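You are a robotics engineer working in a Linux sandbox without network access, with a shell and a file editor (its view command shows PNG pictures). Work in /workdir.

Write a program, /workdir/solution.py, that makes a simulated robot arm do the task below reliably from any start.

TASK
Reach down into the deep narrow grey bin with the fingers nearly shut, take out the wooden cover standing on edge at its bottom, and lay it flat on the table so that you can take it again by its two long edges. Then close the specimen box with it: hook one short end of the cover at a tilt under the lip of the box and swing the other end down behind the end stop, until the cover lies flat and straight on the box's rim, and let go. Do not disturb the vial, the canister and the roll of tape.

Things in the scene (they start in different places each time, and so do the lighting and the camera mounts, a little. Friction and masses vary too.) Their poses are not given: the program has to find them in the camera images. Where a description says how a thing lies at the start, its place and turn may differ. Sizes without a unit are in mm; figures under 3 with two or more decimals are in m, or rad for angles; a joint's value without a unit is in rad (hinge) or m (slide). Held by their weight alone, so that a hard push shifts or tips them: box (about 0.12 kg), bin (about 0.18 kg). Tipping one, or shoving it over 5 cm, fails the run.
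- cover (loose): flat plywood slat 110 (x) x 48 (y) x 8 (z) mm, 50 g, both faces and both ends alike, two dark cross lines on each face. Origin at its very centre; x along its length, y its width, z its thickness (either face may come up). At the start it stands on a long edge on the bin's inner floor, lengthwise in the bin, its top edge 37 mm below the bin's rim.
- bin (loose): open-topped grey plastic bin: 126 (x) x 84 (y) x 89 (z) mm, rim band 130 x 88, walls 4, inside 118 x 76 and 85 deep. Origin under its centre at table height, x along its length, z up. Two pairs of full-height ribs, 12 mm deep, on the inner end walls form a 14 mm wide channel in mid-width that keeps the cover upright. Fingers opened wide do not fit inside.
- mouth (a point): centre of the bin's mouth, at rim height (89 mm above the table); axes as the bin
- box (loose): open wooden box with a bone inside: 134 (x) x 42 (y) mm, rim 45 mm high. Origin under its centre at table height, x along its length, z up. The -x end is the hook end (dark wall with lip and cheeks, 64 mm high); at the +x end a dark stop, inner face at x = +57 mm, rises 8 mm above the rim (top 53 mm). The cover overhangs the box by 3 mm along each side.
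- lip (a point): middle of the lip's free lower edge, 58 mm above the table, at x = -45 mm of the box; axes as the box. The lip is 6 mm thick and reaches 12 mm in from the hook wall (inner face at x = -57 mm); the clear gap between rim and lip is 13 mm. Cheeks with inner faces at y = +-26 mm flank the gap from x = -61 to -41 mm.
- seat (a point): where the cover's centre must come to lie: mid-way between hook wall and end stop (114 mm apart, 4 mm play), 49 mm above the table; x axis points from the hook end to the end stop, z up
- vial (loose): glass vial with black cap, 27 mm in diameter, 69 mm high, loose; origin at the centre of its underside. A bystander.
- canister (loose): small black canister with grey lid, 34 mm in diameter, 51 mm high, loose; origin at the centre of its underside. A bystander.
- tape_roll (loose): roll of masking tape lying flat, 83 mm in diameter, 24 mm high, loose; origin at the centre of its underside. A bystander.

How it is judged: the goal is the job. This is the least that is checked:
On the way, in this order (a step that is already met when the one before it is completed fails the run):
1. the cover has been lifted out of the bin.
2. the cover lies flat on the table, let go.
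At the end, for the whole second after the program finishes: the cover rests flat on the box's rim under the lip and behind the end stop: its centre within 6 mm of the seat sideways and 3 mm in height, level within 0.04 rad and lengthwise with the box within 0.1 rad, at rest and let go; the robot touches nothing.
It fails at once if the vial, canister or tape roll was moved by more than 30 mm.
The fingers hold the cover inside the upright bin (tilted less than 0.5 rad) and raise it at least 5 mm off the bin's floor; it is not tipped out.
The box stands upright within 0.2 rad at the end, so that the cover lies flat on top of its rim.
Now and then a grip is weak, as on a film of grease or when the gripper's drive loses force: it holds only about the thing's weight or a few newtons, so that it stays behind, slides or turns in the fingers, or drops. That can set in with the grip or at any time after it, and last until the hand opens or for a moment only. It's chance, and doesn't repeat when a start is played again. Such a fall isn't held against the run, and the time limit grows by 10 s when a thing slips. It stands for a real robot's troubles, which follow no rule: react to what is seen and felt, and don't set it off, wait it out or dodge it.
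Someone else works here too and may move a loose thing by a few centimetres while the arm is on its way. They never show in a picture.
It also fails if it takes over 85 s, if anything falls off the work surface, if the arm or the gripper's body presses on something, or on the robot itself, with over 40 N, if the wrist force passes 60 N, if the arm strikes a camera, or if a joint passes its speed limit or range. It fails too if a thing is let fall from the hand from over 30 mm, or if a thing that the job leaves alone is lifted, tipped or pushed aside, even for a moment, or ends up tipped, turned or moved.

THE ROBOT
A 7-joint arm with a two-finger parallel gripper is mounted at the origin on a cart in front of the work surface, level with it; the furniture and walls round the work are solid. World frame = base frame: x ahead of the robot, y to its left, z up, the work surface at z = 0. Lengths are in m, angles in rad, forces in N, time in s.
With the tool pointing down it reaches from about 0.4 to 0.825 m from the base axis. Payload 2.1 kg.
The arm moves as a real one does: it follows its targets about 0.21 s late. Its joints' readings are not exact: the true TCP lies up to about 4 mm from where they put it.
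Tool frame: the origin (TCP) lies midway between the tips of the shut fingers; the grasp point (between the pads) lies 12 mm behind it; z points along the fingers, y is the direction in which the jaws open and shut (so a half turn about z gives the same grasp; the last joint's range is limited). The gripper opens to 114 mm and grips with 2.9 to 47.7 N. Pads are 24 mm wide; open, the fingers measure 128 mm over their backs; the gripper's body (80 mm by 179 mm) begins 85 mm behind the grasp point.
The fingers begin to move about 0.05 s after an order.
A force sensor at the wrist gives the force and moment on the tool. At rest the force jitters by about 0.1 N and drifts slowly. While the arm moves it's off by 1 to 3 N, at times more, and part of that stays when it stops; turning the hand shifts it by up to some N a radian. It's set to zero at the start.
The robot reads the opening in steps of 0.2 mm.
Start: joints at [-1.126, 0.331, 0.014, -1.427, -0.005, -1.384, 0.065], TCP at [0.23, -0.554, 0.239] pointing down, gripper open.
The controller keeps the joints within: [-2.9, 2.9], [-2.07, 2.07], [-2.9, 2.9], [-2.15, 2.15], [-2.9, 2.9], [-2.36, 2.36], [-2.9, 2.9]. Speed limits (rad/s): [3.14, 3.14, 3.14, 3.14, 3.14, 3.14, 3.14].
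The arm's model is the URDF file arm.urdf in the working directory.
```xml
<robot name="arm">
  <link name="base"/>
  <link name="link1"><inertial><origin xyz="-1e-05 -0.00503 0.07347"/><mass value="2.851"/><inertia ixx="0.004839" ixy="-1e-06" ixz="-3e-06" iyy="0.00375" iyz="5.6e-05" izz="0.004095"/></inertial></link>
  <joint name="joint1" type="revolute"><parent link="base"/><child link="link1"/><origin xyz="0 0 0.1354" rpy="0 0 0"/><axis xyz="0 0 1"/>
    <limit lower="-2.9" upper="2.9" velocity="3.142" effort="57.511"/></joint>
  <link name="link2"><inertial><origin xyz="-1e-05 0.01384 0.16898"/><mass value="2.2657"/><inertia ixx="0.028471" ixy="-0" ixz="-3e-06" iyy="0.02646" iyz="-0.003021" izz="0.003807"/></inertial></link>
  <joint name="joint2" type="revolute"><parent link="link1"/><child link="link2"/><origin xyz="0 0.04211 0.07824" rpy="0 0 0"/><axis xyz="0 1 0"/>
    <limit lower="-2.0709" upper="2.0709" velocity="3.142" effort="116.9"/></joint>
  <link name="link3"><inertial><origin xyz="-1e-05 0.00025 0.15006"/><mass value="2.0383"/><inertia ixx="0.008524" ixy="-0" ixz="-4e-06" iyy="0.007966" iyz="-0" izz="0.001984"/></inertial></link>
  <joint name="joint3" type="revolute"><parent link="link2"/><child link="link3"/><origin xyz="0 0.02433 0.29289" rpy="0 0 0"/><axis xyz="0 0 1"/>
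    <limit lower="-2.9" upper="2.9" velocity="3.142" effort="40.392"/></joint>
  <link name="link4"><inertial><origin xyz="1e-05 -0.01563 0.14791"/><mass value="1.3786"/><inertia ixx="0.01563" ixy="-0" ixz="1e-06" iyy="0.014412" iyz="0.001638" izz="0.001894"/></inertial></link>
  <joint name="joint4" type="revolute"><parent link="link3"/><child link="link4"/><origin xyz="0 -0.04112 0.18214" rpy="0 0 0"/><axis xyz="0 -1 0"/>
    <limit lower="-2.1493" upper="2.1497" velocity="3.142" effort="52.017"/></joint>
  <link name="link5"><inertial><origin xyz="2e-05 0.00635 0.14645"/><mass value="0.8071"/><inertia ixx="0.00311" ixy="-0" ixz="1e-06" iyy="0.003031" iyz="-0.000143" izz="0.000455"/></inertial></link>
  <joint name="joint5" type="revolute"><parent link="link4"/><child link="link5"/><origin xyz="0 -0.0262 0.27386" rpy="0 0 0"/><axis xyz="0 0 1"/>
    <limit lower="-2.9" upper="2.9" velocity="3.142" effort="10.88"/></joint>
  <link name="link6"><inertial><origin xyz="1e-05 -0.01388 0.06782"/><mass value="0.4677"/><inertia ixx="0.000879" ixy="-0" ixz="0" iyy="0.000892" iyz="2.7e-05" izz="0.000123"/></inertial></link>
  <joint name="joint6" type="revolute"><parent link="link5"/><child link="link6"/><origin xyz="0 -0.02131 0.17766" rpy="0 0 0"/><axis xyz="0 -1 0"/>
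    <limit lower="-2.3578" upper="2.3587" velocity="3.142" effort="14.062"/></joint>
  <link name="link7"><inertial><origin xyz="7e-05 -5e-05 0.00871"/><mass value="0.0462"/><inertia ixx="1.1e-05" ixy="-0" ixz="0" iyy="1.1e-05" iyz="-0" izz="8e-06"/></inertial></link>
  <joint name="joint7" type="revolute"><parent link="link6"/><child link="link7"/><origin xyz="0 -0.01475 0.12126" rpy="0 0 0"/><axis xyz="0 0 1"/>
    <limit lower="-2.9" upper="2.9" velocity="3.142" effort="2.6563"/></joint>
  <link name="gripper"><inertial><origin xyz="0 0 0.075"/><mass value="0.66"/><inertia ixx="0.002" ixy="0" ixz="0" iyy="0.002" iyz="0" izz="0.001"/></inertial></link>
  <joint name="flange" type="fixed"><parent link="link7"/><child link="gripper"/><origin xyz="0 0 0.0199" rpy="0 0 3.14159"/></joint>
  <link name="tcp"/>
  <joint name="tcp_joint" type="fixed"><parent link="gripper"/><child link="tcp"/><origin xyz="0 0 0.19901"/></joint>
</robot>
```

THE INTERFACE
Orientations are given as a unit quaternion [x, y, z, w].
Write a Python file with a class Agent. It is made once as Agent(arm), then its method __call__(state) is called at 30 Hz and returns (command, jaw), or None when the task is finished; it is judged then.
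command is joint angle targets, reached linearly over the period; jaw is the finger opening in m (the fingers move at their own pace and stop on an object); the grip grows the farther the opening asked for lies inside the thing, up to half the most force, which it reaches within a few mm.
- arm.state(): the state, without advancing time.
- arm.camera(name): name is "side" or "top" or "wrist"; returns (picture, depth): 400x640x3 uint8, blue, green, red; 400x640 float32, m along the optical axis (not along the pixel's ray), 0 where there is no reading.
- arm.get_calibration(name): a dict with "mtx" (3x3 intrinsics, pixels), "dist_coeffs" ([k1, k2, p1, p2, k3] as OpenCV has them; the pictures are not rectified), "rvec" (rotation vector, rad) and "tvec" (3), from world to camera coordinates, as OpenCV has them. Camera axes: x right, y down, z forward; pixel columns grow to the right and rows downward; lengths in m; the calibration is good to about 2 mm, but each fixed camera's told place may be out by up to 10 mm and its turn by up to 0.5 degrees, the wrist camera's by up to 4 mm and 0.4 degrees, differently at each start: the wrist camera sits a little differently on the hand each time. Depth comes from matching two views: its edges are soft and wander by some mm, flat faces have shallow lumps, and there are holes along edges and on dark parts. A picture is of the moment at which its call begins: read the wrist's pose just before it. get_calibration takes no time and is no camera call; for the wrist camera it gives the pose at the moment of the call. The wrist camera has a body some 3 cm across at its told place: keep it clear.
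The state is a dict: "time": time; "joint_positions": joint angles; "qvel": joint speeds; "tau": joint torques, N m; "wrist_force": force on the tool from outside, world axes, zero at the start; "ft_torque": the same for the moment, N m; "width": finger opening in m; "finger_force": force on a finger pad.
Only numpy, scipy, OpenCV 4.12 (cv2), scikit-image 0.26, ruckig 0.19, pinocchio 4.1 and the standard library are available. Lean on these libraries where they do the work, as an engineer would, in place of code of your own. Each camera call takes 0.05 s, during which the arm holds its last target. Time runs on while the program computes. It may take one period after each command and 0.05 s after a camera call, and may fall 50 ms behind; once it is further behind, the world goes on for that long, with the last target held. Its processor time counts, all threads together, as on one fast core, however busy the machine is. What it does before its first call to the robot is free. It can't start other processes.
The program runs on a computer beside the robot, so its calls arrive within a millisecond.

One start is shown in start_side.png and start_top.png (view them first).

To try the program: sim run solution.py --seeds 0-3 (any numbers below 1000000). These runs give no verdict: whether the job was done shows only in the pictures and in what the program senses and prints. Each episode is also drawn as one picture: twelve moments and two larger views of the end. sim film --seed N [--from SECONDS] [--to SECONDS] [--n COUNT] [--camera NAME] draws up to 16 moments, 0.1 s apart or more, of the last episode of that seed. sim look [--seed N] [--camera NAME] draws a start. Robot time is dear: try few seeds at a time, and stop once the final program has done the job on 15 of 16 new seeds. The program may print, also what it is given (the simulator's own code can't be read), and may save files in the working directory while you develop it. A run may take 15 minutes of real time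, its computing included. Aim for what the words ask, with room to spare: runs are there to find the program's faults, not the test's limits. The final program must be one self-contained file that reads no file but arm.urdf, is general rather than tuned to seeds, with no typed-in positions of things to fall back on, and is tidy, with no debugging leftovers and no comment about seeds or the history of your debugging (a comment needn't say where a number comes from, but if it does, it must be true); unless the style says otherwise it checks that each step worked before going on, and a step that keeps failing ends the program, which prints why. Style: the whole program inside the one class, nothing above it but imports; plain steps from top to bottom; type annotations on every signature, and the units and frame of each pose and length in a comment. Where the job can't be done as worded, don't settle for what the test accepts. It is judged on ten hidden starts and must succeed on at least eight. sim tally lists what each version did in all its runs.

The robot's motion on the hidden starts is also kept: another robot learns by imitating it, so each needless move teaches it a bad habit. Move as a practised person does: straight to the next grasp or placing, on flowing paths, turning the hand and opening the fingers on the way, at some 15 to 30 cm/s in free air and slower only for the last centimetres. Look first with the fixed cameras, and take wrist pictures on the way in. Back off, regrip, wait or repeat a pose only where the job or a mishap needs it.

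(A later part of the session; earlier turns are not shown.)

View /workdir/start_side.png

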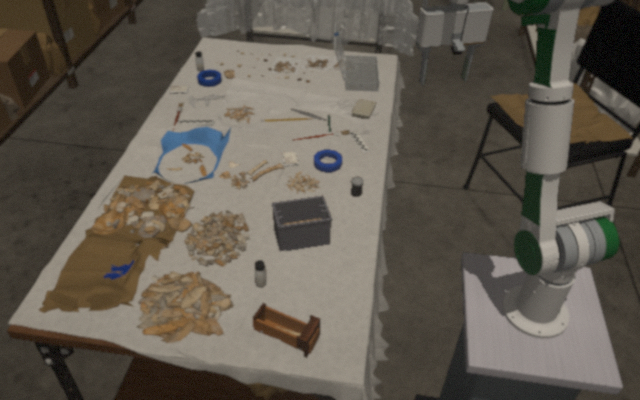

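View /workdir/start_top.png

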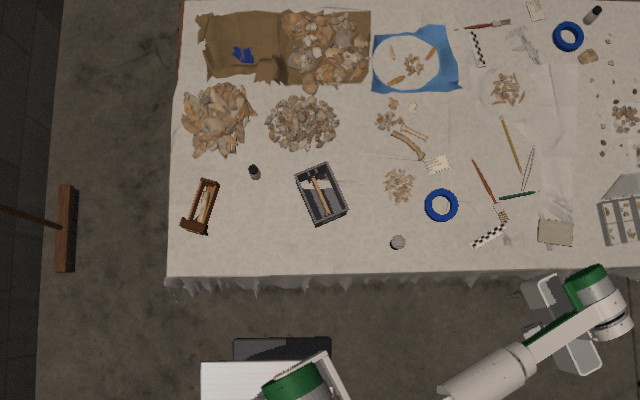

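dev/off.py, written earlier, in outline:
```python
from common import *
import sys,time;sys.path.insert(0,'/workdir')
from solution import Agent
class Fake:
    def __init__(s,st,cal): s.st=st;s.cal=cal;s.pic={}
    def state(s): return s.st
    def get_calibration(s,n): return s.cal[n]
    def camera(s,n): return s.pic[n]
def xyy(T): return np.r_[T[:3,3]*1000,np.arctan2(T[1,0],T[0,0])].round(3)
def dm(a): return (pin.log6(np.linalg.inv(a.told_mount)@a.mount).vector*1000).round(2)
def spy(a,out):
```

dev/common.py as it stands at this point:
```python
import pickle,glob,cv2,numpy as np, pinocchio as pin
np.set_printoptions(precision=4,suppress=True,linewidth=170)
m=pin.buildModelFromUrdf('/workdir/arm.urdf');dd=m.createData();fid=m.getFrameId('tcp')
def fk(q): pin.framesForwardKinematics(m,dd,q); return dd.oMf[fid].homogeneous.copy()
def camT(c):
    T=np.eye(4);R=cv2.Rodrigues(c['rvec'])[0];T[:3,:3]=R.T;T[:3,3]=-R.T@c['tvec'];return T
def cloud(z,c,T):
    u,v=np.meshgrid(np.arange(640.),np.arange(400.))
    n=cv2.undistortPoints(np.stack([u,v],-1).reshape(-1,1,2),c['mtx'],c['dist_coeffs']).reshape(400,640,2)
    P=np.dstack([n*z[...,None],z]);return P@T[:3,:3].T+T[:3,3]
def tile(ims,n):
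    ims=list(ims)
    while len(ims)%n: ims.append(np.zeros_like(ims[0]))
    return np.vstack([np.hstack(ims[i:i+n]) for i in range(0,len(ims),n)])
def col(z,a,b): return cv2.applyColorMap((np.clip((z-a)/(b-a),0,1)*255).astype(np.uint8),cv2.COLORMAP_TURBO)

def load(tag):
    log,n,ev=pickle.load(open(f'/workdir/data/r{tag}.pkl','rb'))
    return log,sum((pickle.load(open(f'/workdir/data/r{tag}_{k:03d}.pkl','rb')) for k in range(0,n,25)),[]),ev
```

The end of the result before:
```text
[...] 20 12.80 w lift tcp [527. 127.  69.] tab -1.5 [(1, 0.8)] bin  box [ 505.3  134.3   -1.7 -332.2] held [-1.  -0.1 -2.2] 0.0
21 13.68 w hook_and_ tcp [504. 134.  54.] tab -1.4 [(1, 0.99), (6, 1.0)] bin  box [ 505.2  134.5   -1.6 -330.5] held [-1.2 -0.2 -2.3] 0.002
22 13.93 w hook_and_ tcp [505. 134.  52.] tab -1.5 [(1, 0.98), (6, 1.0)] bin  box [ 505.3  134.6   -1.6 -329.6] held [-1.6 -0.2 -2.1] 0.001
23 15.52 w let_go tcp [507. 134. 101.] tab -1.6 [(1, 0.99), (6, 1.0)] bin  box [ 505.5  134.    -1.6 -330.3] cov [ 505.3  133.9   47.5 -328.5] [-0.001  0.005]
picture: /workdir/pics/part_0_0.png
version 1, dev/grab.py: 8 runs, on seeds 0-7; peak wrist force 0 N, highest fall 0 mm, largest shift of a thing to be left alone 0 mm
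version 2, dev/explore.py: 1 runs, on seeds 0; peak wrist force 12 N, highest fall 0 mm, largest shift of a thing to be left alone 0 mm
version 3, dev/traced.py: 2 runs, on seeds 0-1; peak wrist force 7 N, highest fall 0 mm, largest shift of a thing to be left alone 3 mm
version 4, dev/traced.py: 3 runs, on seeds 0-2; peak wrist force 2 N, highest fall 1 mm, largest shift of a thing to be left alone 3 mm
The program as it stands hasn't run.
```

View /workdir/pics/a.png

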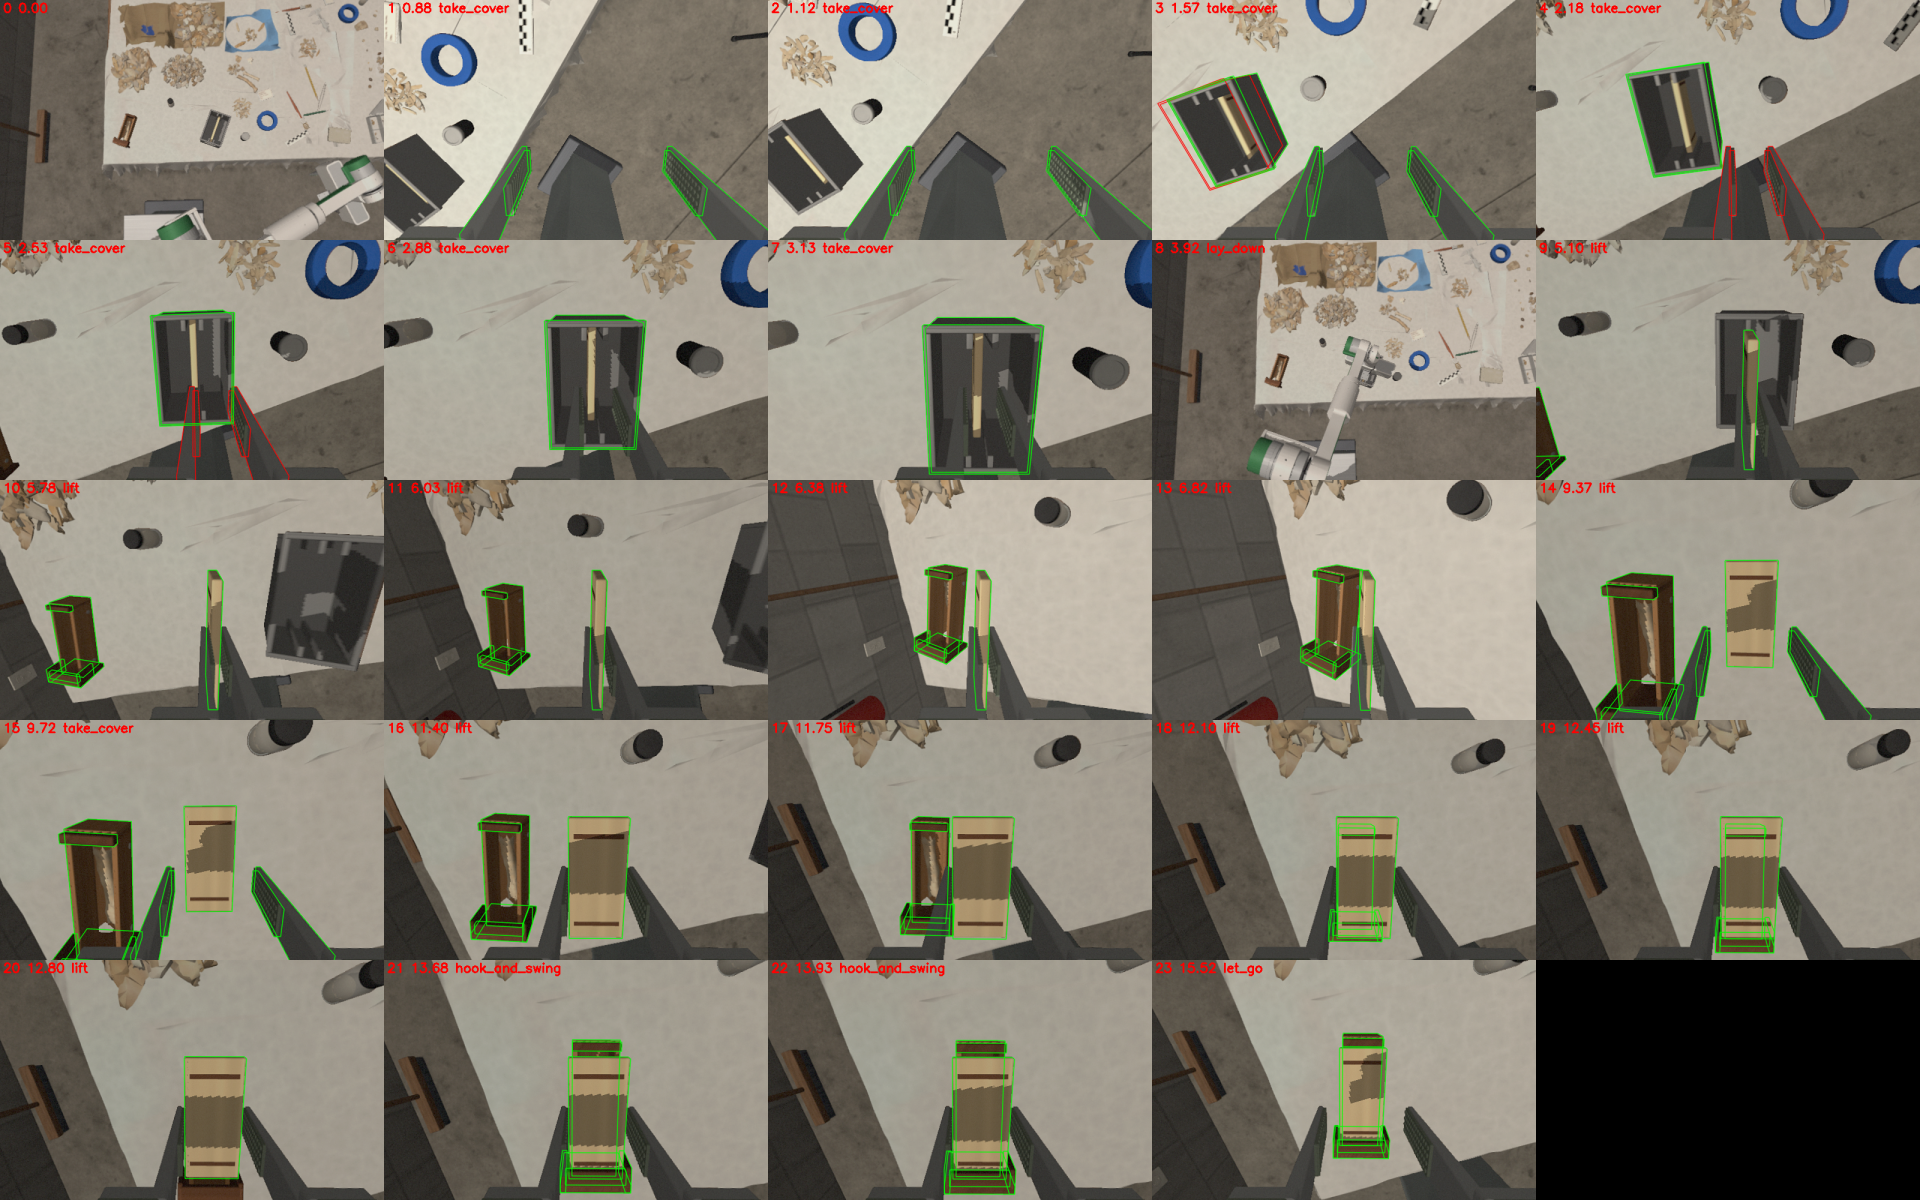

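```bash
cd /workdir; cat > dev/binshift.py <<'E'
from off import *
for tag in sys.argv[1:]:
    log,pics,ev=load(tag)
    arm=Fake(pics[0]['s'],{'wrist':pics[1]['c'],'top':pics[0]['c']});arm.st=pics[1]['s'];a=Agent(arm);o=[];spy(a,o)
    for p in pics:
        if p['n']!='wrist' or p['after']['bin'] is None: continue
        arm.st=p['s'];arm.pic['wrist']=(p['im'],p['z']);a.mount=p['mount'];a.held=p['after']['held'];a.bin=p['after']['bin'];b=a.bin;v=a.look('wrist');o.clear()
        if a.held is not None: v=a.hiding(v,a.outlines(v,v.hand@a.held,a.solid(a.COVER_BLOCKS)))
        a.follow_bin(v)
        if o: print(tag,round(p['s']['time'],2),o,xyy(np.linalg.inv(b)@a.bin))
E
python3 dev/binshift.py 33801 12377 85368
```

View /workdir/pics/part_0_0.png

View /workdir/pics/film_14_1.png

```text
33801 0.91 [(2, 0.87, 15)] [0.022 0.767 0.277 0.   ]
33801 1.4 [(2, 0.58, 13), (2, 0.58, 13), (2, 0.0, 1)] [ 0.015 -0.085 -0.031  0.005]
33801 1.93 [(2, 1.0, 13)] [ 0.017  0.107 -0.247 -0.001]
33801 2.48 [(2, 1.0, 14)] [-0.02  -0.029  0.    -0.   ]
33801 2.91 [(2, 1.0, 9)] [-0.028 -0.001 -0.058  0.   ]
33801 3.26 [(2, 1.0, 18)] [-0.013 -0.01  -0.045  0.   ]
33801 3.48 [(2, 0.98, 14)] [ 0.002 -0.005 -0.035  0.   ]
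33801 5.41 [(2, 1.0, 22)] [ 0.003 -0.022  0.029  0.   ]
33801 5.86 [(2, 1.0, 21)] [ 1.149 -0.465  0.391 -0.   ]
33801 6.28 [(2, 1.0, 13)] [ 1.456 -1.502  0.412  0.004]
33801 6.62 [(2, 1.0, 21)] [ 1.347 -1.767  0.382  0.003]
33801 9.14 [(2, 0.98, 13)] [ 1.226 -0.719  0.319  0.005]
33801 9.66 [(2, 0.98, 22)] [ 1.293 -0.58   0.187  0.005]
33801 11.51 [(2, 1.0, 13)] [ 1.133 -0.877  0.096  0.003]
33801 11.97 [(2, 1.0, 21)] [ 1.389 -1.169  0.063  0.003]
33801 12.32 [(2, 1.0, 12)] [ 0.001 -1.396  0.454  0.001]
12377 2.51 [(2, 0.02, 9), (2, 0.9, 9), (2, 0.9, 9)] [ 1.893  8.72  -3.966 -0.021]
12377 2.73 [(2, 0.14, 17), (2, 0.81, 14), (2, 0.08, 12)] [ 1.135 10.853 -3.063 -0.027]
12377 3.17 [(2, 0.57, 14), (2, 0.57, 23), (2, 0.57, 22)] [0.075 0.02  0.021 0.003]
12377 3.67 [(2, 0.67, 22), (2, 0.67, 14), (2, 0.65, 22)] [-0.009  0.1    0.052  0.001]
12377 4.09 [(2, 0.77, 13), (2, 0.76, 10), (2, 0.75, 14)] [ 0.045  0.03  -0.162 -0.   ]
12377 4.52 [(2, 0.81, 9)] [ 0.028  0.02  -0.084 -0.   ]
12377 4.77 [(2, 0.83, 14)] [ 0.016 -0.019  0.013  0.   ]
12377 6.67 [(2, 0.79, 17), (2, 0.79, 14), (2, 0.79, 22)] [ 2.464  0.499 -0.163  0.003]
12377 7.12 [(2, 0.48, 22), (2, 0.59, 20), (2, 0.55, 9)] [ 3.975 -0.215 -1.039  0.005]
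12377 7.47 [(2, 0.43, 10), (2, 0.6, 10), (2, 0.6, 18)] [ 4.844 -1.506 -0.617  0.007]
12377 7.82 [(2, 0.53, 13), (2, 0.57, 17), (2, 0.57, 13)] [ 4.775 -1.693  0.7    0.004]
12377 10.4 [(2, 0.74, 10), (2, 0.99, 14), (2, 0.99, 22)] [ 4.351 -1.231  1.186  0.006]
12377 10.82 [(2, 0.81, 14)] [ 0.056 -1.476  0.33   0.005]
12377 12.43 [(2, 0.69, 14), (2, 0.99, 23), (2, 0.52, 14)] [ 4.195 -1.093  0.415  0.005]
12377 12.78 [(2, 0.78, 13), (2, 0.99, 14), (2, 1.0, 9)] [ 4.597 -1.761  0.359  0.006]
12377 13.0 [(2, 1.0, 8)] [ 0.002 -2.101  0.785  0.002]
85368 0.88 [(2, 0.07, 9), (2, 0.3, 12), (2, 0.54, 13)] [ 0.  0.  0. -0.]
85368 1.12 [(2, 0.19, 13), (2, 0.37, 10), (2, 0.51, 9)] [ 0.  0.  0. -0.]
85368 1.57 [(2, 1.0, 12)] [ 0.081 -0.372 -0.523  0.002]
85368 2.18 [(2, 1.0, 22)] [ 0.012 -0.022 -0.031  0.001]
85368 2.53 [(2, 0.97, 22)] [ 0.092 -0.016 -0.221  0.   ]
85368 2.88 [(2, 0.93, 14)] [-0.006 -0.023  0.1   -0.   ]
85368 3.13 [(2, 0.88, 14)] [ 0.011 -0.013  0.028 -0.   ]
85368 5.1 [(2, 0.96, 23)] [ 0.574  0.607 -0.141  0.   ]
85368 5.78 [(2, 0.94, 14)] [ 0.551  1.158 -0.022  0.   ]
85368 6.03 [(2, 1.0, 13)] [ 0.953  1.631 -0.002  0.001]
85368 11.4 [(2, 1.0, 8)] [-0.24   2.077  0.816  0.003]
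```

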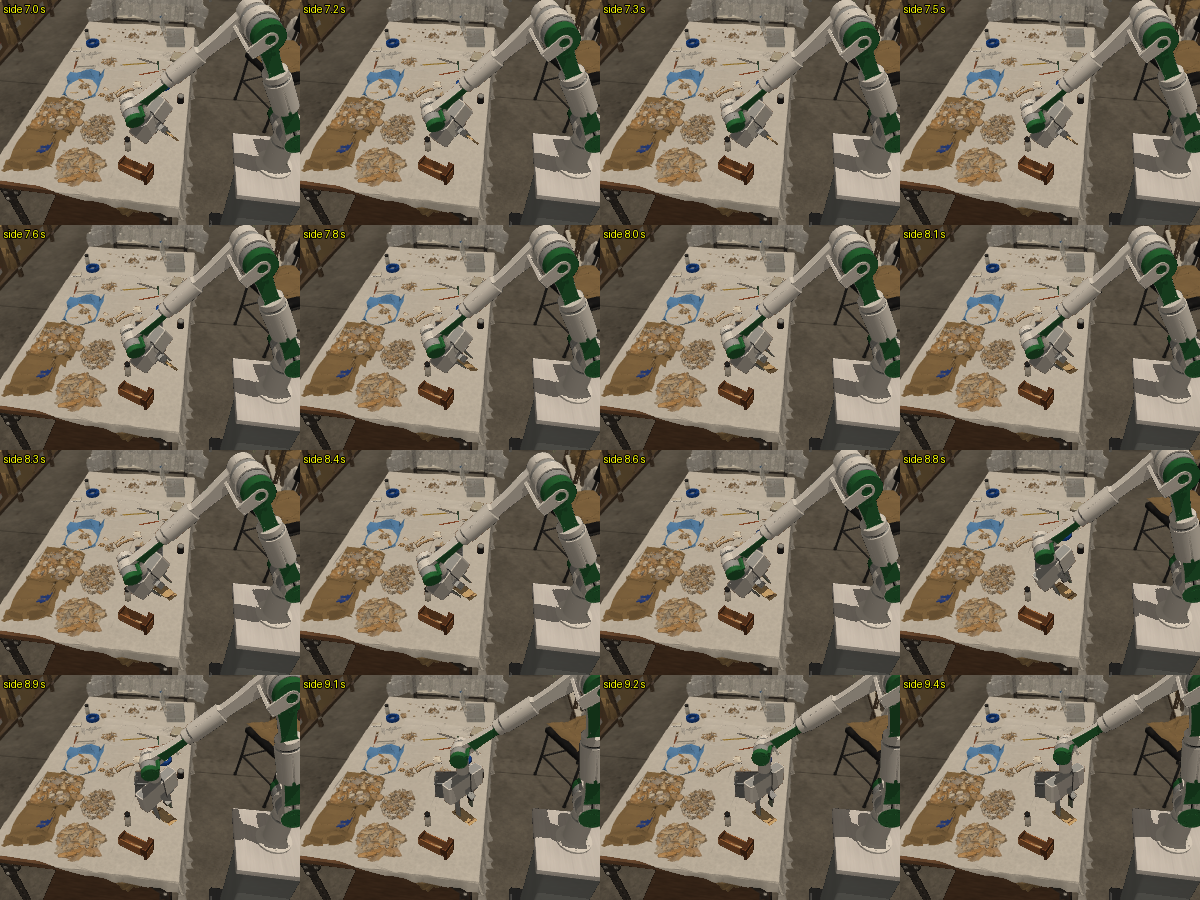

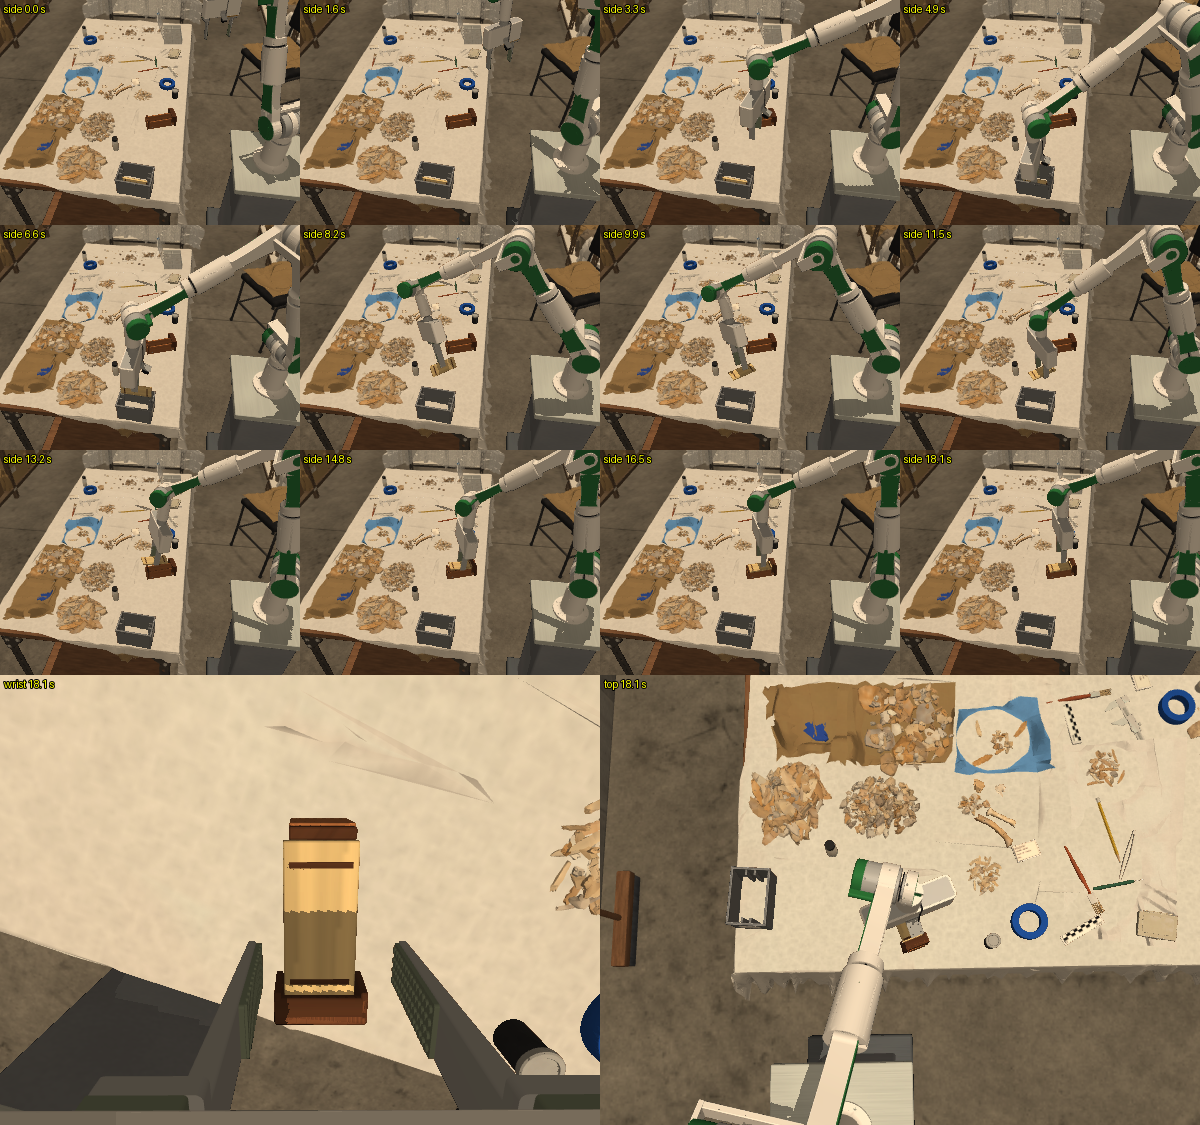

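```bash
cd /workdir; cat > dev/path.py <<'E'
from common import *
import sys
log,pics,ev=load(sys.argv[1]);t0,t1=float(sys.argv[2]),float(sys.argv[3]);st=int(sys.argv[4]) if len(sys.argv)>4 else 1
D=np.diag([1,-1,-1.])
for s,q,j in log[::st]:
    if t0<=s['time']<=t1:
        A=fk(s['joint_positions']);C=fk(q)
        print(f"{s['time']:.2f}",'cmd',(C[:3,3]*1000).round(1),'act',(A[:3,3]*1000).round(1),'rpy',(pin.rpy.matrixToRpy(A[:3,:3]@D)*1000).round(),'F',s['wrist_force'].round(1),round(s['width']*1000,1),round(s['finger_force'],1))
E
python3 dev/path.py 12377 3.9 7.0; python3 dev/path.py 12377 7.8 16 3
```

```text
3.92 cmd [517.6 188.6 140. ] act [505.  160.1 148.3] rpy [  -0.    1. -128.] F [ 0.1  2.1 -1.1] 26.1 0.0
3.96 cmd [518.6 191.  136.5] act [506.4 163.3 147.8] rpy [  -1.    2. -123.] F [ 0.1  2.2 -1.4] 26.1 0.0
3.99 cmd [519.2 192.6 132.2] act [507.8 166.6 147. ] rpy [  -2.    4. -118.] F [-0.2  2.3 -0.1] 26.1 0.0
4.03 cmd [519.5 193.5 127.4] act [509.5 170.2 145.9] rpy [  -2.    4. -113.] F [-0.4  2.5 -0.3] 26.1 0.0
4.06 cmd [519.7 193.9 122.2] act [511.5 173.8 144.3] rpy [  -2.    4. -107.] F [1.6 2.8 0.3] 26.1 0.0
4.09 cmd [519.7 194.  116.9] act [513.6 177.7 142.3] rpy [  -1.    2. -101.] F [ 1.2  2.2 -0.2] 26.1 0.0
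4.25 cmd [519.6 193.9 111.5] act [518.  191.5 129.3] rpy [  1.  -1. -78.] F [ 0.9  1.8 -0.7] 26.1 0.0
4.28 cmd [519.6 193.8 106.1] act [518.8 192.4 127.6] rpy [  1.  -1. -77.] F [ 1.2  2.8 -0.2] 26.1 0.0
4.32 cmd [519.5 193.8 100.7] act [519.4 192.9 126. ] rpy [  1.  -2. -76.] F [ 1.3  2.4 -0.1] 26.1 0.0
4.35 cmd [519.5 193.7  95.3] act [520.1 193.4 124.3] rpy [  1.  -2. -75.] F [0.9 2.4 0.8] 26.1 0.0
4.38 cmd [519.5 193.7  89.9] act [521.1 193.9 121.9] rpy [  2.  -4. -74.] F [1.  2.9 1.2] 26.1 0.0
4.42 cmd [519.5 193.7  84.6] act [522.1 194.4 118.5] rpy [  3.  -6. -74.] F [1.4 2.  0.8] 26.1 0.0
4.45 cmd [519.5 193.7  79.3] act [522.2 194.5 114.5] rpy [  2.  -6. -74.] F [0.9 2.3 1. ] 26.1 0.0
4.48 cmd [519.5 193.7  73.9] act [521.9 194.4 110. ] rpy [  2.  -5. -73.] F [1.  2.7 0.6] 26.1 0.0
4.52 cmd [519.5 193.7  68.6] act [521.6 194.2 105.2] rpy [  1.  -4. -73.] F [1.6 2.8 0.7] 26.1 0.0
4.60 cmd [519.5 193.7  63.2] act [520.9 194.   92.7] rpy [  1.  -2. -73.] F [1.8 2.  0.6] 26.1 0.0
4.63 cmd [519.5 193.7  57.8] act [520.5 193.9  88.3] rpy [  0.  -1. -73.] F [ 2.4  2.5 -0.2] 26.1 0.0
4.67 cmd [519.4 193.7  52.5] act [520.3 193.8  84.3] rpy [ -0.  -1. -73.] F [ 1.5  1.9 -0.6] 26.1 0.0
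4.70 cmd [519.4 193.7  47.2] act [520.1 193.7  80.2] rpy [ -0.  -0. -73.] F [ 1.6  1.5 -0.6] 26.1 0.0
4.73 cmd [519.4 193.7  42.1] act [520.1 193.7  76. ] rpy [ -0.  -1. -73.] F [1.5 2.5 1. ] 26.1 0.0
4.77 cmd [519.4 193.7  37.6] act [520.2 193.7  71.5] rpy [ -0.  -1. -73.] F [1.3 2.1 0.3] 26.1 0.0
4.85 cmd [519.4 193.7  33.8] act [520.  193.7  59.7] rpy [  0.  -0. -73.] F [1.6 2.4 0.1] 26.1 0.0
4.88 cmd [519.3 193.8  31. ] act [519.8 193.7  55.5] rpy [ -0.   0. -73.] F [ 1.   2.  -0.1] 26.1 0.0
4.92 cmd [519.3 193.8  29.1] act [519.6 193.7  51.8] rpy [ -0.   0. -73.] F [ 0.5  2.6 -0.5] 26.1 0.0
4.95 cmd [519.2 193.9  28. ] act [519.7 193.7  48.2] rpy [ -0.   0. -73.] F [ 0.4  1.6 -0.3] 26.1 0.0
4.98 cmd [519.2 193.9  27.5] act [519.7 193.7  44.7] rpy [ -0.   0. -73.] F [0.3 1.5 0.8] 26.1 0.0
5.02 cmd [519.2 193.9  27.3] act [519.6 193.7  41.4] rpy [ -0.   0. -73.] F [0.9 1.9 0.7] 26.1 0.0
5.05 cmd [519.2 193.9  27.3] act [519.5 193.7  38.5] rpy [ -0.   0. -73.] F [ 0.1  2.4 -0.3] 26.1 0.0
5.08 cmd [519.2 193.9  27.3] act [519.4 193.7  35.9] rpy [ -0.   0. -72.] F [ 0.4  3.  -0.2] 26.1 0.0
5.12 cmd [519.2 193.9  27.3] act [519.3 193.7  33.9] rpy [ -0.   1. -72.] F [1.  2.4 0. ] 26.1 0.0
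5.15 cmd [519.2 193.9  27.3] act [519.2 193.8  32.3] rpy [ -0.   0. -72.] F [1.1 2.4 0.3] 26.1 0.0
5.18 cmd [519.2 193.9  27.3] act [519.3 193.8  31. ] rpy [ -0.   0. -72.] F [0.9 2.6 0.4] 26.1 0.0
5.22 cmd [519.2 193.9  27.3] act [519.3 193.8  30.1] rpy [ -0.   0. -72.] F [ 1.1  2.9 -0.1] 26.1 0.0
5.25 cmd [519.2 193.9  27.3] act [519.3 193.8  29.4] rpy [ -0.   0. -72.] F [ 0.9  2.9 -0.5] 26.1 0.0
5.28 cmd [519.2 193.9  27.3] act [519.4 193.9  29. ] rpy [  0.  -0. -72.] F [ 0.8  2.5 -0.3] 26.1 0.0
5.32 cmd [519.2 193.9  27.3] act [519.4 193.9  28.6] rpy [  0.  -0. -72.] F [0.8 2.6 0.3] 26.1 0.0
5.35 cmd [519.2 193.9  27.3] act [519.4 193.9  28.3] rpy [  0.  -0. -72.] F [0.9 2.3 0.1] 25.4 0.0
5.38 cmd [519.2 193.9  27.3] act [519.4 193.9  28.1] rpy [  0.  -0. -72.] F [0.8 2.4 0.1] 23.1 0.0
5.42 cmd [519.2 193.9  27.3] act [519.4 193.9  28. ] rpy [  0.  -0. -72.] F [1.  2.4 0. ] 19.6 0.0
5.45 cmd [519.2 193.9  27.3] act [519.4 193.9  27.8] rpy [  0.  -0. -72.] F [0.9 2.3 0.1] 15.6 0.0
5.48 cmd [519.2 193.9  27.3] act [519.4 193.9  27.7] rpy [  0.  -0. -72.] F [0.9 2.6 0.2] 11.4 0.0
5.52 cmd [519.2 193.9  27.3] act [519.4 193.9  27.7] rpy [  0.  -0. -72.] F [0.9 2.3 1. ] 7.9 23.8
5.55 cmd [519.2 193.9  27.3] act [519.4 193.9  27.7] rpy [  0.  -0. -72.] F [0.9 2.5 0.9] 7.9 23.8
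5.63 cmd [519.2 193.9  27.6] act [519.4 193.9  27.7] rpy [  0.  -0. -72.] F [1.  2.6 1.5] 7.9 23.8
5.67 cmd [519.2 193.9  28.3] act [519.4 193.9  27.7] rpy [  0.  -1. -72.] F [0.7 2.4 1.7] 7.9 23.8
5.70 cmd [519.2 193.9  29.7] act [519.4 193.9  27.7] rpy [  0.  -1. -72.] F [0.9 2.5 1.7] 7.9 23.8
5.73 cmd [519.2 193.9  31.9] act [519.4 193.9  27.7] rpy [  0.  -1. -72.] F [0.9 2.5 1.7] 7.9 23.8
5.77 cmd [519.2 193.9  35.2] act [519.4 193.9  27.7] rpy [  0.  -1. -72.] F [0.8 2.6 1.5] 7.9 23.8
5.80 cmd [519.2 193.9  39.4] act [519.4 193.9  27.7] rpy [  0.  -1. -72.] F [1.  2.5 1.5] 7.9 23.8
5.83 cmd [519.2 193.9  44.6] act [519.4 193.9  27.7] rpy [  0.  -1. -72.] F [1.6 2.7 0.7] 7.9 23.8
5.87 cmd [519.2 193.9  50.5] act [518.8 193.6  27.7] rpy [ -1.   1. -71.] F [1.9 2.6 0.5] 7.9 23.8
5.90 cmd [519.2 193.9  56.8] act [517.6 193.1  28.1] rpy [ -2.   4. -71.] F [ 1.2  3.1 -1.6] 7.9 23.8
5.93 cmd [519.2 193.9  63.4] act [516.2 192.5  29.4] rpy [ -4.   8. -71.] F [ 0.8  2.5 -1.8] 7.9 23.8
5.97 cmd [519.2 193.9  70.1] act [515.7 192.   31.8] rpy [ -5.   9. -72.] F [-0.3  2.1 -2. ] 7.9 23.8
6.00 cmd [519.2 193.9  76.8] act [515.8 191.8  35.5] rpy [ -5.   9. -73.] F [-0.1  1.5 -1. ] 7.9 23.8
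6.03 cmd [519.2 193.9  83.4] act [516.3 191.7  40.1] rpy [ -4.   8. -73.] F [ 0.9  1.5 -0.2] 7.9 23.8
6.07 cmd [519.2 193.9  90.1] act [517.  191.6  45.4] rpy [ -4.   7. -74.] F [1.6 1.6 0.1] 7.9 23.8
6.10 cmd [519.2 193.9  96.8] act [517.8 191.6  51.1] rpy [ -3.   6. -74.] F [ 0.6  2.8 -0.9] 7.9 23.8
6.13 cmd [519.2 193.9 103.4] act [518.4 191.6  57. ] rpy [ -3.   4. -74.] F [ 1.8  2.8 -1.1] 7.9 23.8
6.17 cmd [519.2 193.9 110. ] act [518.5 191.8  63. ] rpy [ -2.   4. -74.] F [ 1.4  2.  -0.8] 7.9 23.8
6.20 cmd [519.2 193.9 116.4] act [518.6 191.9  69.1] rpy [ -2.   4. -74.] F [ 0.3  3.4 -0.4] 7.9 23.8
6.23 cmd [519.2 193.9 122.3] act [518.7 192.1  75.4] rpy [ -2.   4. -74.] F [ 0.5  3.6 -0.7] 7.9 23.8
6.27 cmd [519.2 193.8 127.5] act [518.7 192.1  81.8] rpy [ -2.   4. -74.] F [0.8 2.5 0. ] 7.9 23.8
6.30 cmd [519.2 193.6 131.9] act [518.8 192.2  88.2] rpy [ -2.   3. -74.] F [ 1.4  2.3 -1.4] 7.9 23.8
6.33 cmd [519.2 193.  135.2] act [518.9 192.2  94.5] rpy [ -2.   3. -74.] F [ 0.6  2.3 -1.7] 7.9 23.8
6.37 cmd [519.2 191.9 137.5] act [519.  192.3 100.8] rpy [ -2.   3. -74.] F [ 0.5  2.7 -1.6] 7.9 23.8
6.40 cmd [519.2 190.  138.9] act [519.1 192.3 106.8] rpy [ -1.   3. -74.] F [1.1 3.7 0.1] 7.9 23.8
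6.43 cmd [519.2 187.2 139.7] act [519.1 192.4 112.4] rpy [ -1.   2. -73.] F [ 1.7  3.2 -0.1] 7.9 23.8
6.47 cmd [519.1 183.5 140. ] act [519.1 192.6 117.4] rpy [  0.   2. -71.] F [ 1.2  2.2 -1. ] 7.9 23.8
6.50 cmd [519. 179. 140.] act [518.8 192.9 121.9] rpy [  2.   2. -67.] F [ 1.4  1.7 -0.8] 7.9 23.8
6.53 cmd [519.  173.5 140. ] act [518.4 193.4 125.7] rpy [  6.   2. -62.] F [ 1.3  2.7 -0.4] 7.9 23.8
6.57 cmd [518.9 167.2 140.1] act [517.9 193.7 128.8] rpy [ 12.   2. -56.] F [ 0.   5.2 -0.3] 7.9 23.8
6.60 cmd [518.8 160.1 140.1] act [518.  191.4 131.4] rpy [ 17.   2. -51.] F [ 0.8  3.1 -1.3] 7.9 23.8
6.63 cmd [518.7 152.6 140.1] act [518.1 188.6 133.8] rpy [ 25.   3. -43.] F [ 1.3  2.3 -0.5] 7.9 23.8
6.67 cmd [518.6 144.7 140.1] act [518.4 185.9 136. ] rpy [ 36.   4. -29.] F [0.2 2.6 0.4] 7.9 23.8
6.75 cmd [518.7 136.8 140.1] act [519.7 174.9 139. ] rpy [70.  3. 12.] F [1.6 2.2 0.1] 7.9 23.8
6.78 cmd [519.1 129.1 140.1] act [519.5 169.4 139.5] rpy [83.  5. 31.] F [-0.3  3.3 -1.2] 7.9 23.8
6.82 cmd [519.6 121.6 140.1] act [519.  164.1 139.9] rpy [97.  7. 49.] F [ 0.8  2.7 -2.6] 7.9 23.8
6.85 cmd [520.1 114.  140.2] act [518.1 159.3 140.2] rpy [112.  10.  67.] F [ 0.8  3.2 -1.5] 7.9 23.8
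6.88 cmd [520.5 106.2 140.2] act [517.3 155.1 140.3] rpy [130.  13.  88.] F [ 0.9  2.8 -1.2] 7.9 23.8
6.92 cmd [520.5  98.3 140.2] act [517.3 150.2 140.5] rpy [150.  14. 111.] F [-1.   5.3 -1.1] 7.9 23.8
6.95 cmd [520.4  90.2 140.2] act [518.  142.9 140.5] rpy [169.  13. 133.] F [-1.4  3.3  0.1] 7.9 23.8
6.98 cmd [520.3  82.2 140.2] act [518.4 135.5 140.5] rpy [188.  14. 158.] F [ 0.3  2.1 -0.6] 7.9 23.8
7.93 cmd [519.5   8.1  54.8] act [521.4   8.8  86.3] rpy [592.  10. 649.] F [ 0.8  2.3 -0.1] 7.9 23.8
8.03 cmd [519.4   8.1  40. ] act [521.2   8.4  73.7] rpy [595.   9. 649.] F [-0.   3.8 -0.4] 7.9 23.8
8.13 cmd [519.4   8.1  28.5] act [520.7   8.4  59.6] rpy [598.   9. 649.] F [ 1.3  3.2 -0.5] 7.9 23.8
8.23 cmd [519.4   8.1  23.1] act [520.2   8.6  45.7] rpy [600.   8. 648.] F [ 0.3  3.6 -1.4] 7.9 23.8
8.33 cmd [519.4   8.1  22.6] act [519.7   8.7  34.5] rpy [601.   8. 647.] F [ 0.5  2.8 -0.8] 7.9 23.8
8.43 cmd [519.4   8.1  22.6] act [519.5   8.5  27.8] rpy [601.   8. 646.] F [ 0.9  3.2 -1. ] 7.9 23.8
8.53 cmd [519.4   8.1  22.6] act [519.6   8.   24.8] rpy [601.   8. 645.] F [ 0.4  3.  -0.6] 7.9 23.8
8.63 cmd [519.4   8.1  22.6] act [519.6   7.6  23.6] rpy [601.   8. 645.] F [ 0.5  3.2 -0.4] 7.9 23.8
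8.73 cmd [519.4   8.1  22.6] act [519.6   7.4  23.1] rpy [600.   8. 644.] F [ 0.8  2.9 -0.7] 7.9 23.8
8.83 cmd [519.4   8.1  22.6] act [519.6   7.3  23. ] rpy [601.   8. 644.] F [0.6 3.  0.1] 14.2 0.1
8.93 cmd [519.4   8.1  22.6] act [519.6   7.2  22.8] rpy [600.   8. 644.] F [ 0.5  3.  -0.1] 26.8 0.1
9.03 cmd [519.8   7.2  22.6] act [519.5   7.3  22.7] rpy [600.   8. 644.] F [ 0.8  2.8 -0.2] 40.3 0.1
9.13 cmd [521.7   3.2  22.8] act [519.5   7.6  22.6] rpy [601.   8. 645.] F [ 0.6  2.9 -0. ] 53.8 0.1
9.23 cmd [523.8  -1.3  23.1] act [519.2   7.6  22. ] rpy [602.   8. 646.] F [1.2 3.  0.1] 64.1 0.1
9.33 cmd [525.9  -5.8  23.3] act [519.7   6.5  21.9] rpy [604.   8. 648.] F [ 0.6  3.3 -0.1] 65.7 0.1
9.43 cmd [526.8  -7.8  23.4] act [522.1   1.8  22.4] rpy [602.   5. 646.] F [ 0.8  3.1 -0.1] 65.9 0.1
9.53 cmd [526.8  -7.8  23.6] act [524.3  -2.9  22.8] rpy [601.   3. 644.] F [ 0.3  3.2 -0.1] 65.9 0.0
9.63 cmd [526.6  -7.5  24.6] act [525.4  -7.3  23.1] rpy [599.   2. 640.] F [0.6 2.7 0.4] 65.9 0.0
9.73 cmd [526.2  -7.   26.4] act [527.   -9.5  21.8] rpy [585.   2. 638.] F [1.2 2.7 0.1] 65.9 0.0
9.83 cmd [525.7  -6.3  29. ] act [527.1 -10.3  22.3] rpy [545.   3. 637.] F [1.1 2.5 0.1] 65.9 0.0
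9.93 cmd [525.1  -5.5  31.8] act [526.7 -10.1  23.7] rpy [475.   5. 636.] F [ 1.2  2.9 -0.5] 65.9 0.0
10.03 cmd [524.6  -4.8  34.3] act [526.1  -9.2  26. ] rpy [380.   8. 636.] F [ 1.2  2.7 -0.1] 65.9 0.0
10.13 cmd [524.2  -4.3  36.2] act [525.3  -8.1  28.6] rpy [273.  11. 636.] F [1.4 2.9 0.4] 65.9 0.0
10.23 cmd [524.   -4.1  37.1] act [524.6  -3.7  31.4] rpy [176.   9. 636.] F [0.4 2.7 1.9] 65.9 0.0
10.33 cmd [524.   -4.   37.2] act [524.1  -2.   33.8] rpy [ 98.   7. 630.] F [ 0.8  3.1 -0.1] 65.9 0.0
10.55 cmd [524.  -4.  37.] act [524.3  -2.1  36.4] rpy [ 21.   0. 635.] F [ 0.2  3.5 -0.5] 65.9 0.0
10.65 cmd [524.1  -4.   32.7] act [524.2  -3.3  36.6] rpy [ 10.   0. 636.] F [ 0.3  3.8 -0.3] 65.9 0.0
10.75 cmd [524.2  -4.1  23.5] act [524.2  -4.5  35.9] rpy [  4.  -0. 637.] F [ 0.4  3.9 -0.3] 65.9 0.0
10.90 cmd [524.4  -4.2  13.5] act [524.5  -4.9  30.8] rpy [ -0.  -2. 639.] F [0.3 4.  0.5] 65.9 0.0
11.00 cmd [524.5  -4.2   3.8] act [524.4  -4.1  24.4] rpy [ -0.  -1. 642.] F [0.2 3.1 0.4] 65.9 0.0
11.10 cmd [524.6  -4.3  -1. ] act [524.5  -3.3  16.2] rpy [ -0.  -1. 645.] F [-0.2  3.7  0.3] 65.9 0.0
11.20 cmd [524.6  -4.3  -1.5] act [524.3  -3.4   7.9] rpy [  0.   0. 647.] F [-0.1  3.8  0.3] 65.9 0.0
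11.30 cmd [524.6  -4.3  -1.5] act [524.3  -3.8   2.7] rpy [  0.   1. 648.] F [-0.1  4.  -0.2] 65.9 0.0
11.40 cmd [524.6  -4.3  -1.5] act [524.5  -4.    0.3] rpy [  0.   0. 648.] F [ 0.5  3.7 -0.2] 65.9 0.0
11.50 cmd [524.6  -4.3  -1.5] act [524.6  -4.2  -0.7] rpy [  0.   0. 648.] F [0.3 3.6 0. ] 63.1 0.0
11.60 cmd [524.6  -4.3  -1.5] act [524.7  -4.3  -1.1] rpy [ -0.  -0. 648.] F [0.2 3.8 0.1] 51.3 0.0
11.70 cmd [524.6  -4.3  -1.2] act [524.7  -4.3  -1.2] rpy [ -0.  -0. 648.] F [0.2 3.6 0.6] 47.8 23.8
11.80 cmd [524.6  -4.3   3.2] act [524.7  -4.3  -1.2] rpy [  0.   0. 648.] F [0.2 3.7 0.9] 47.8 23.8
11.90 cmd [524.6  -4.3  15.9] act [524.7  -4.3  -1.2] rpy [  0.   0. 648.] F [0.2 3.8 1.1] 47.8 23.8
12.00 cmd [524.6  -4.3  36.4] act [522.   -4.4   1.2] rpy [  4.   5. 648.] F [ 0.9  3.  -1.7] 47.8 23.8
12.10 cmd [524.6  -4.3  59.6] act [518.9  -5.1  12.1] rpy [  8.  12. 647.] F [ 0.3  4.6 -2.6] 47.8 23.8
12.20 cmd [524.4  -5.2  79.3] act [522.   -5.6  29.9] rpy [  4.   6. 646.] F [-0.   4.4  0. ] 47.8 23.8
12.30 cmd [522.5 -11.9  90.9] act [523.6  -5.8  50. ] rpy [  1.   2. 645.] F [1.  3.6 0. ] 47.8 23.8
12.40 cmd [518.3 -27.   94.4] act [523.7  -6.1  68.2] rpy [  0.  -1. 644.] F [0.7 3.6 0.8] 47.8 23.8
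12.55 cmd [512.1 -50.3  94.4] act [520.6 -16.3  85.9] rpy [  1. -12. 624.] F [1.  3.9 0.7] 47.8 23.8
12.65 cmd [504.8 -77.1  94.4] act [519.2 -26.6  91.9] rpy [  1. -27. 602.] F [0.7 4.6 0.7] 47.8 23.8
12.75 cmd [ 497.5 -103.4   94.4] act [516.2 -45.6  94.1] rpy [ -2. -51. 565.] F [-0.6  2.8  0.9] 47.8 23.8
12.90 cmd [ 491.5 -124.6   94.2] act [504.1 -81.9  94.9] rpy [  2. -79. 492.] F [ 2.8  4.  -0.2] 47.8 23.8
13.00 cmd [ 487.8 -137.3   93.8] act [ 497.7 -104.    95.2] rpy [  0. -99. 447.] F [0.  1.9 0.8] 47.8 23.8
13.15 cmd [ 486.  -141.7   91.5] act [ 490.4 -127.6   95. ] rpy [  -0. -123.  397.] F [-0.1  3.9  0.6] 47.8 23.8
13.25 cmd [ 484.8 -142.4   84.4] act [ 487.9 -136.5   94.2] rpy [  -1. -135.  376.] F [1.4 4.1 0.2] 47.8 23.8
13.35 cmd [ 483.7 -142.8   76.5] act [ 486.  -141.2   91.3] rpy [  -2. -143.  364.] F [ 0.9  2.7 -0.5] 47.8 23.8
13.50 cmd [ 482.4 -143.    68.6] act [ 485.9 -140.4   84.9] rpy [  -2. -151.  365.] F [-0.2  3.2  0.1] 47.8 23.8
13.60 cmd [ 481.2 -143.4   60.7] act [ 485.7 -138.8   78.9] rpy [  -2. -152.  368.] F [ 0.4  2.8 -0.4] 47.8 23.8
13.70 cmd [ 480.4 -143.7   54.7] act [ 483.8 -140.9   71.4] rpy [  -2. -151.  364.] F [ 0.2  2.9 -1.2] 47.8 23.8
13.85 cmd [ 478.2 -144.6   53.7] act [ 481.3 -143.    61.2] rpy [  -1. -150.  360.] F [ 0.6  3.6 -1.2] 47.8 23.8
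13.95 cmd [ 473.6 -146.3   53.8] act [ 480.2 -144.    57.2] rpy [  -1. -151.  358.] F [ 0.1  3.4 -0.6] 47.8 23.8
14.05 cmd [ 468.9 -148.    53.8] act [ 477.9 -144.7   54.6] rpy [  -1. -151.  358.] F [0.8 2.8 0.3] 47.8 23.8
14.15 cmd [ 464.3 -149.8   53.8] act [ 473.9 -145.5   52.6] rpy [   1. -150.  359.] F [ 1.1  3.3 -0.2] 47.8 23.8
14.25 cmd [ 461.3 -150.9   53.8] act [ 469.8 -147.3   52.6] rpy [   0. -151.  358.] F [0.4 2.8 0.6] 47.8 23.8
14.35 cmd [ 461.1 -151.    53.5] act [ 465.8 -149.    53. ] rpy [  -0. -152.  358.] F [ 0.2  3.  -0.1] 47.8 23.8
14.45 cmd [ 461.1 -151.    52.2] act [ 463.  -150.7   53.3] rpy [  -1. -152.  356.] F [-0.5  3.8 -0.6] 47.8 23.8
14.55 cmd [ 461.2 -150.9   50.6] act [ 461.4 -151.6   53.3] rpy [  -1. -146.  355.] F [ 0.3  3.8 -0.5] 47.8 23.8
14.70 cmd [ 461.7 -150.6   49. ] act [ 459.4 -151.4   51.8] rpy [  -1. -122.  357.] F [ 0.9  3.3 -0.4] 47.8 23.8
14.80 cmd [ 462.3 -150.2   47.4] act [ 460.  -151.4   50.8] rpy [  -1. -106.  357.] F [ 0.7  3.1 -0.4] 47.8 23.8
14.95 cmd [ 462.  -150.3   46. ] act [ 461.5 -150.5   48.8] rpy [ -1. -77. 359.] F [ 0.1  2.9 -0.7] 47.8 23.8
15.05 cmd [ 461.6 -150.5   44.9] act [ 461.8 -150.1   47.5] rpy [ -1. -58. 360.] F [ 0.3  3.4 -0.4] 47.8 23.8
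15.15 cmd [ 461.6 -150.5   44.7] act [ 461.9 -150.1   46.3] rpy [ -1. -36. 359.] F [ 0.3  2.6 -0.6] 47.8 23.8
15.25 cmd [ 461.6 -150.5   44.7] act [ 462.  -149.8   45.3] rpy [ -1. -18. 359.] F [ 0.6  3.4 -1.1] 47.8 23.8
15.35 cmd [ 461.6 -150.5   44.7] act [ 462.1 -149.1   44.9] rpy [ -1.  -8. 359.] F [ 0.8  2.9 -0.5] 47.8 23.8
15.45 cmd [ 461.6 -150.5   44.7] act [ 462.  -149.4   44.7] rpy [ -2.  -4. 359.] F [ 0.6  3.  -0.4] 47.8 23.8
15.55 cmd [ 461.6 -150.5   44.7] act [ 461.9 -149.8   44.7] rpy [ -2.  -2. 359.] F [ 0.6  3.2 -0.7] 47.8 23.8
15.65 cmd [ 461.6 -150.5   44.7] act [ 461.8 -149.9   44.7] rpy [ -2.  -1. 359.] F [ 0.6  3.1 -0.8] 47.8 23.8
15.75 cmd [ 461.6 -150.5   44.7] act [ 461.8 -149.8   44.7] rpy [ -2.  -1. 359.] F [ 0.4  3.4 -0.9] 47.8 23.8
15.85 cmd [ 461.6 -150.5   44.7] act [ 461.9 -149.8   44.7] rpy [ -2.  -1. 359.] F [ 0.4  3.3 -0.2] 48.2 0.0
15.95 cmd [ 461.6 -150.5   44.9] act [ 462.1 -149.9   44.8] rpy [ -2.  -1. 359.] F [ 0.3  3.2 -0.1] 58.0 0.0
```

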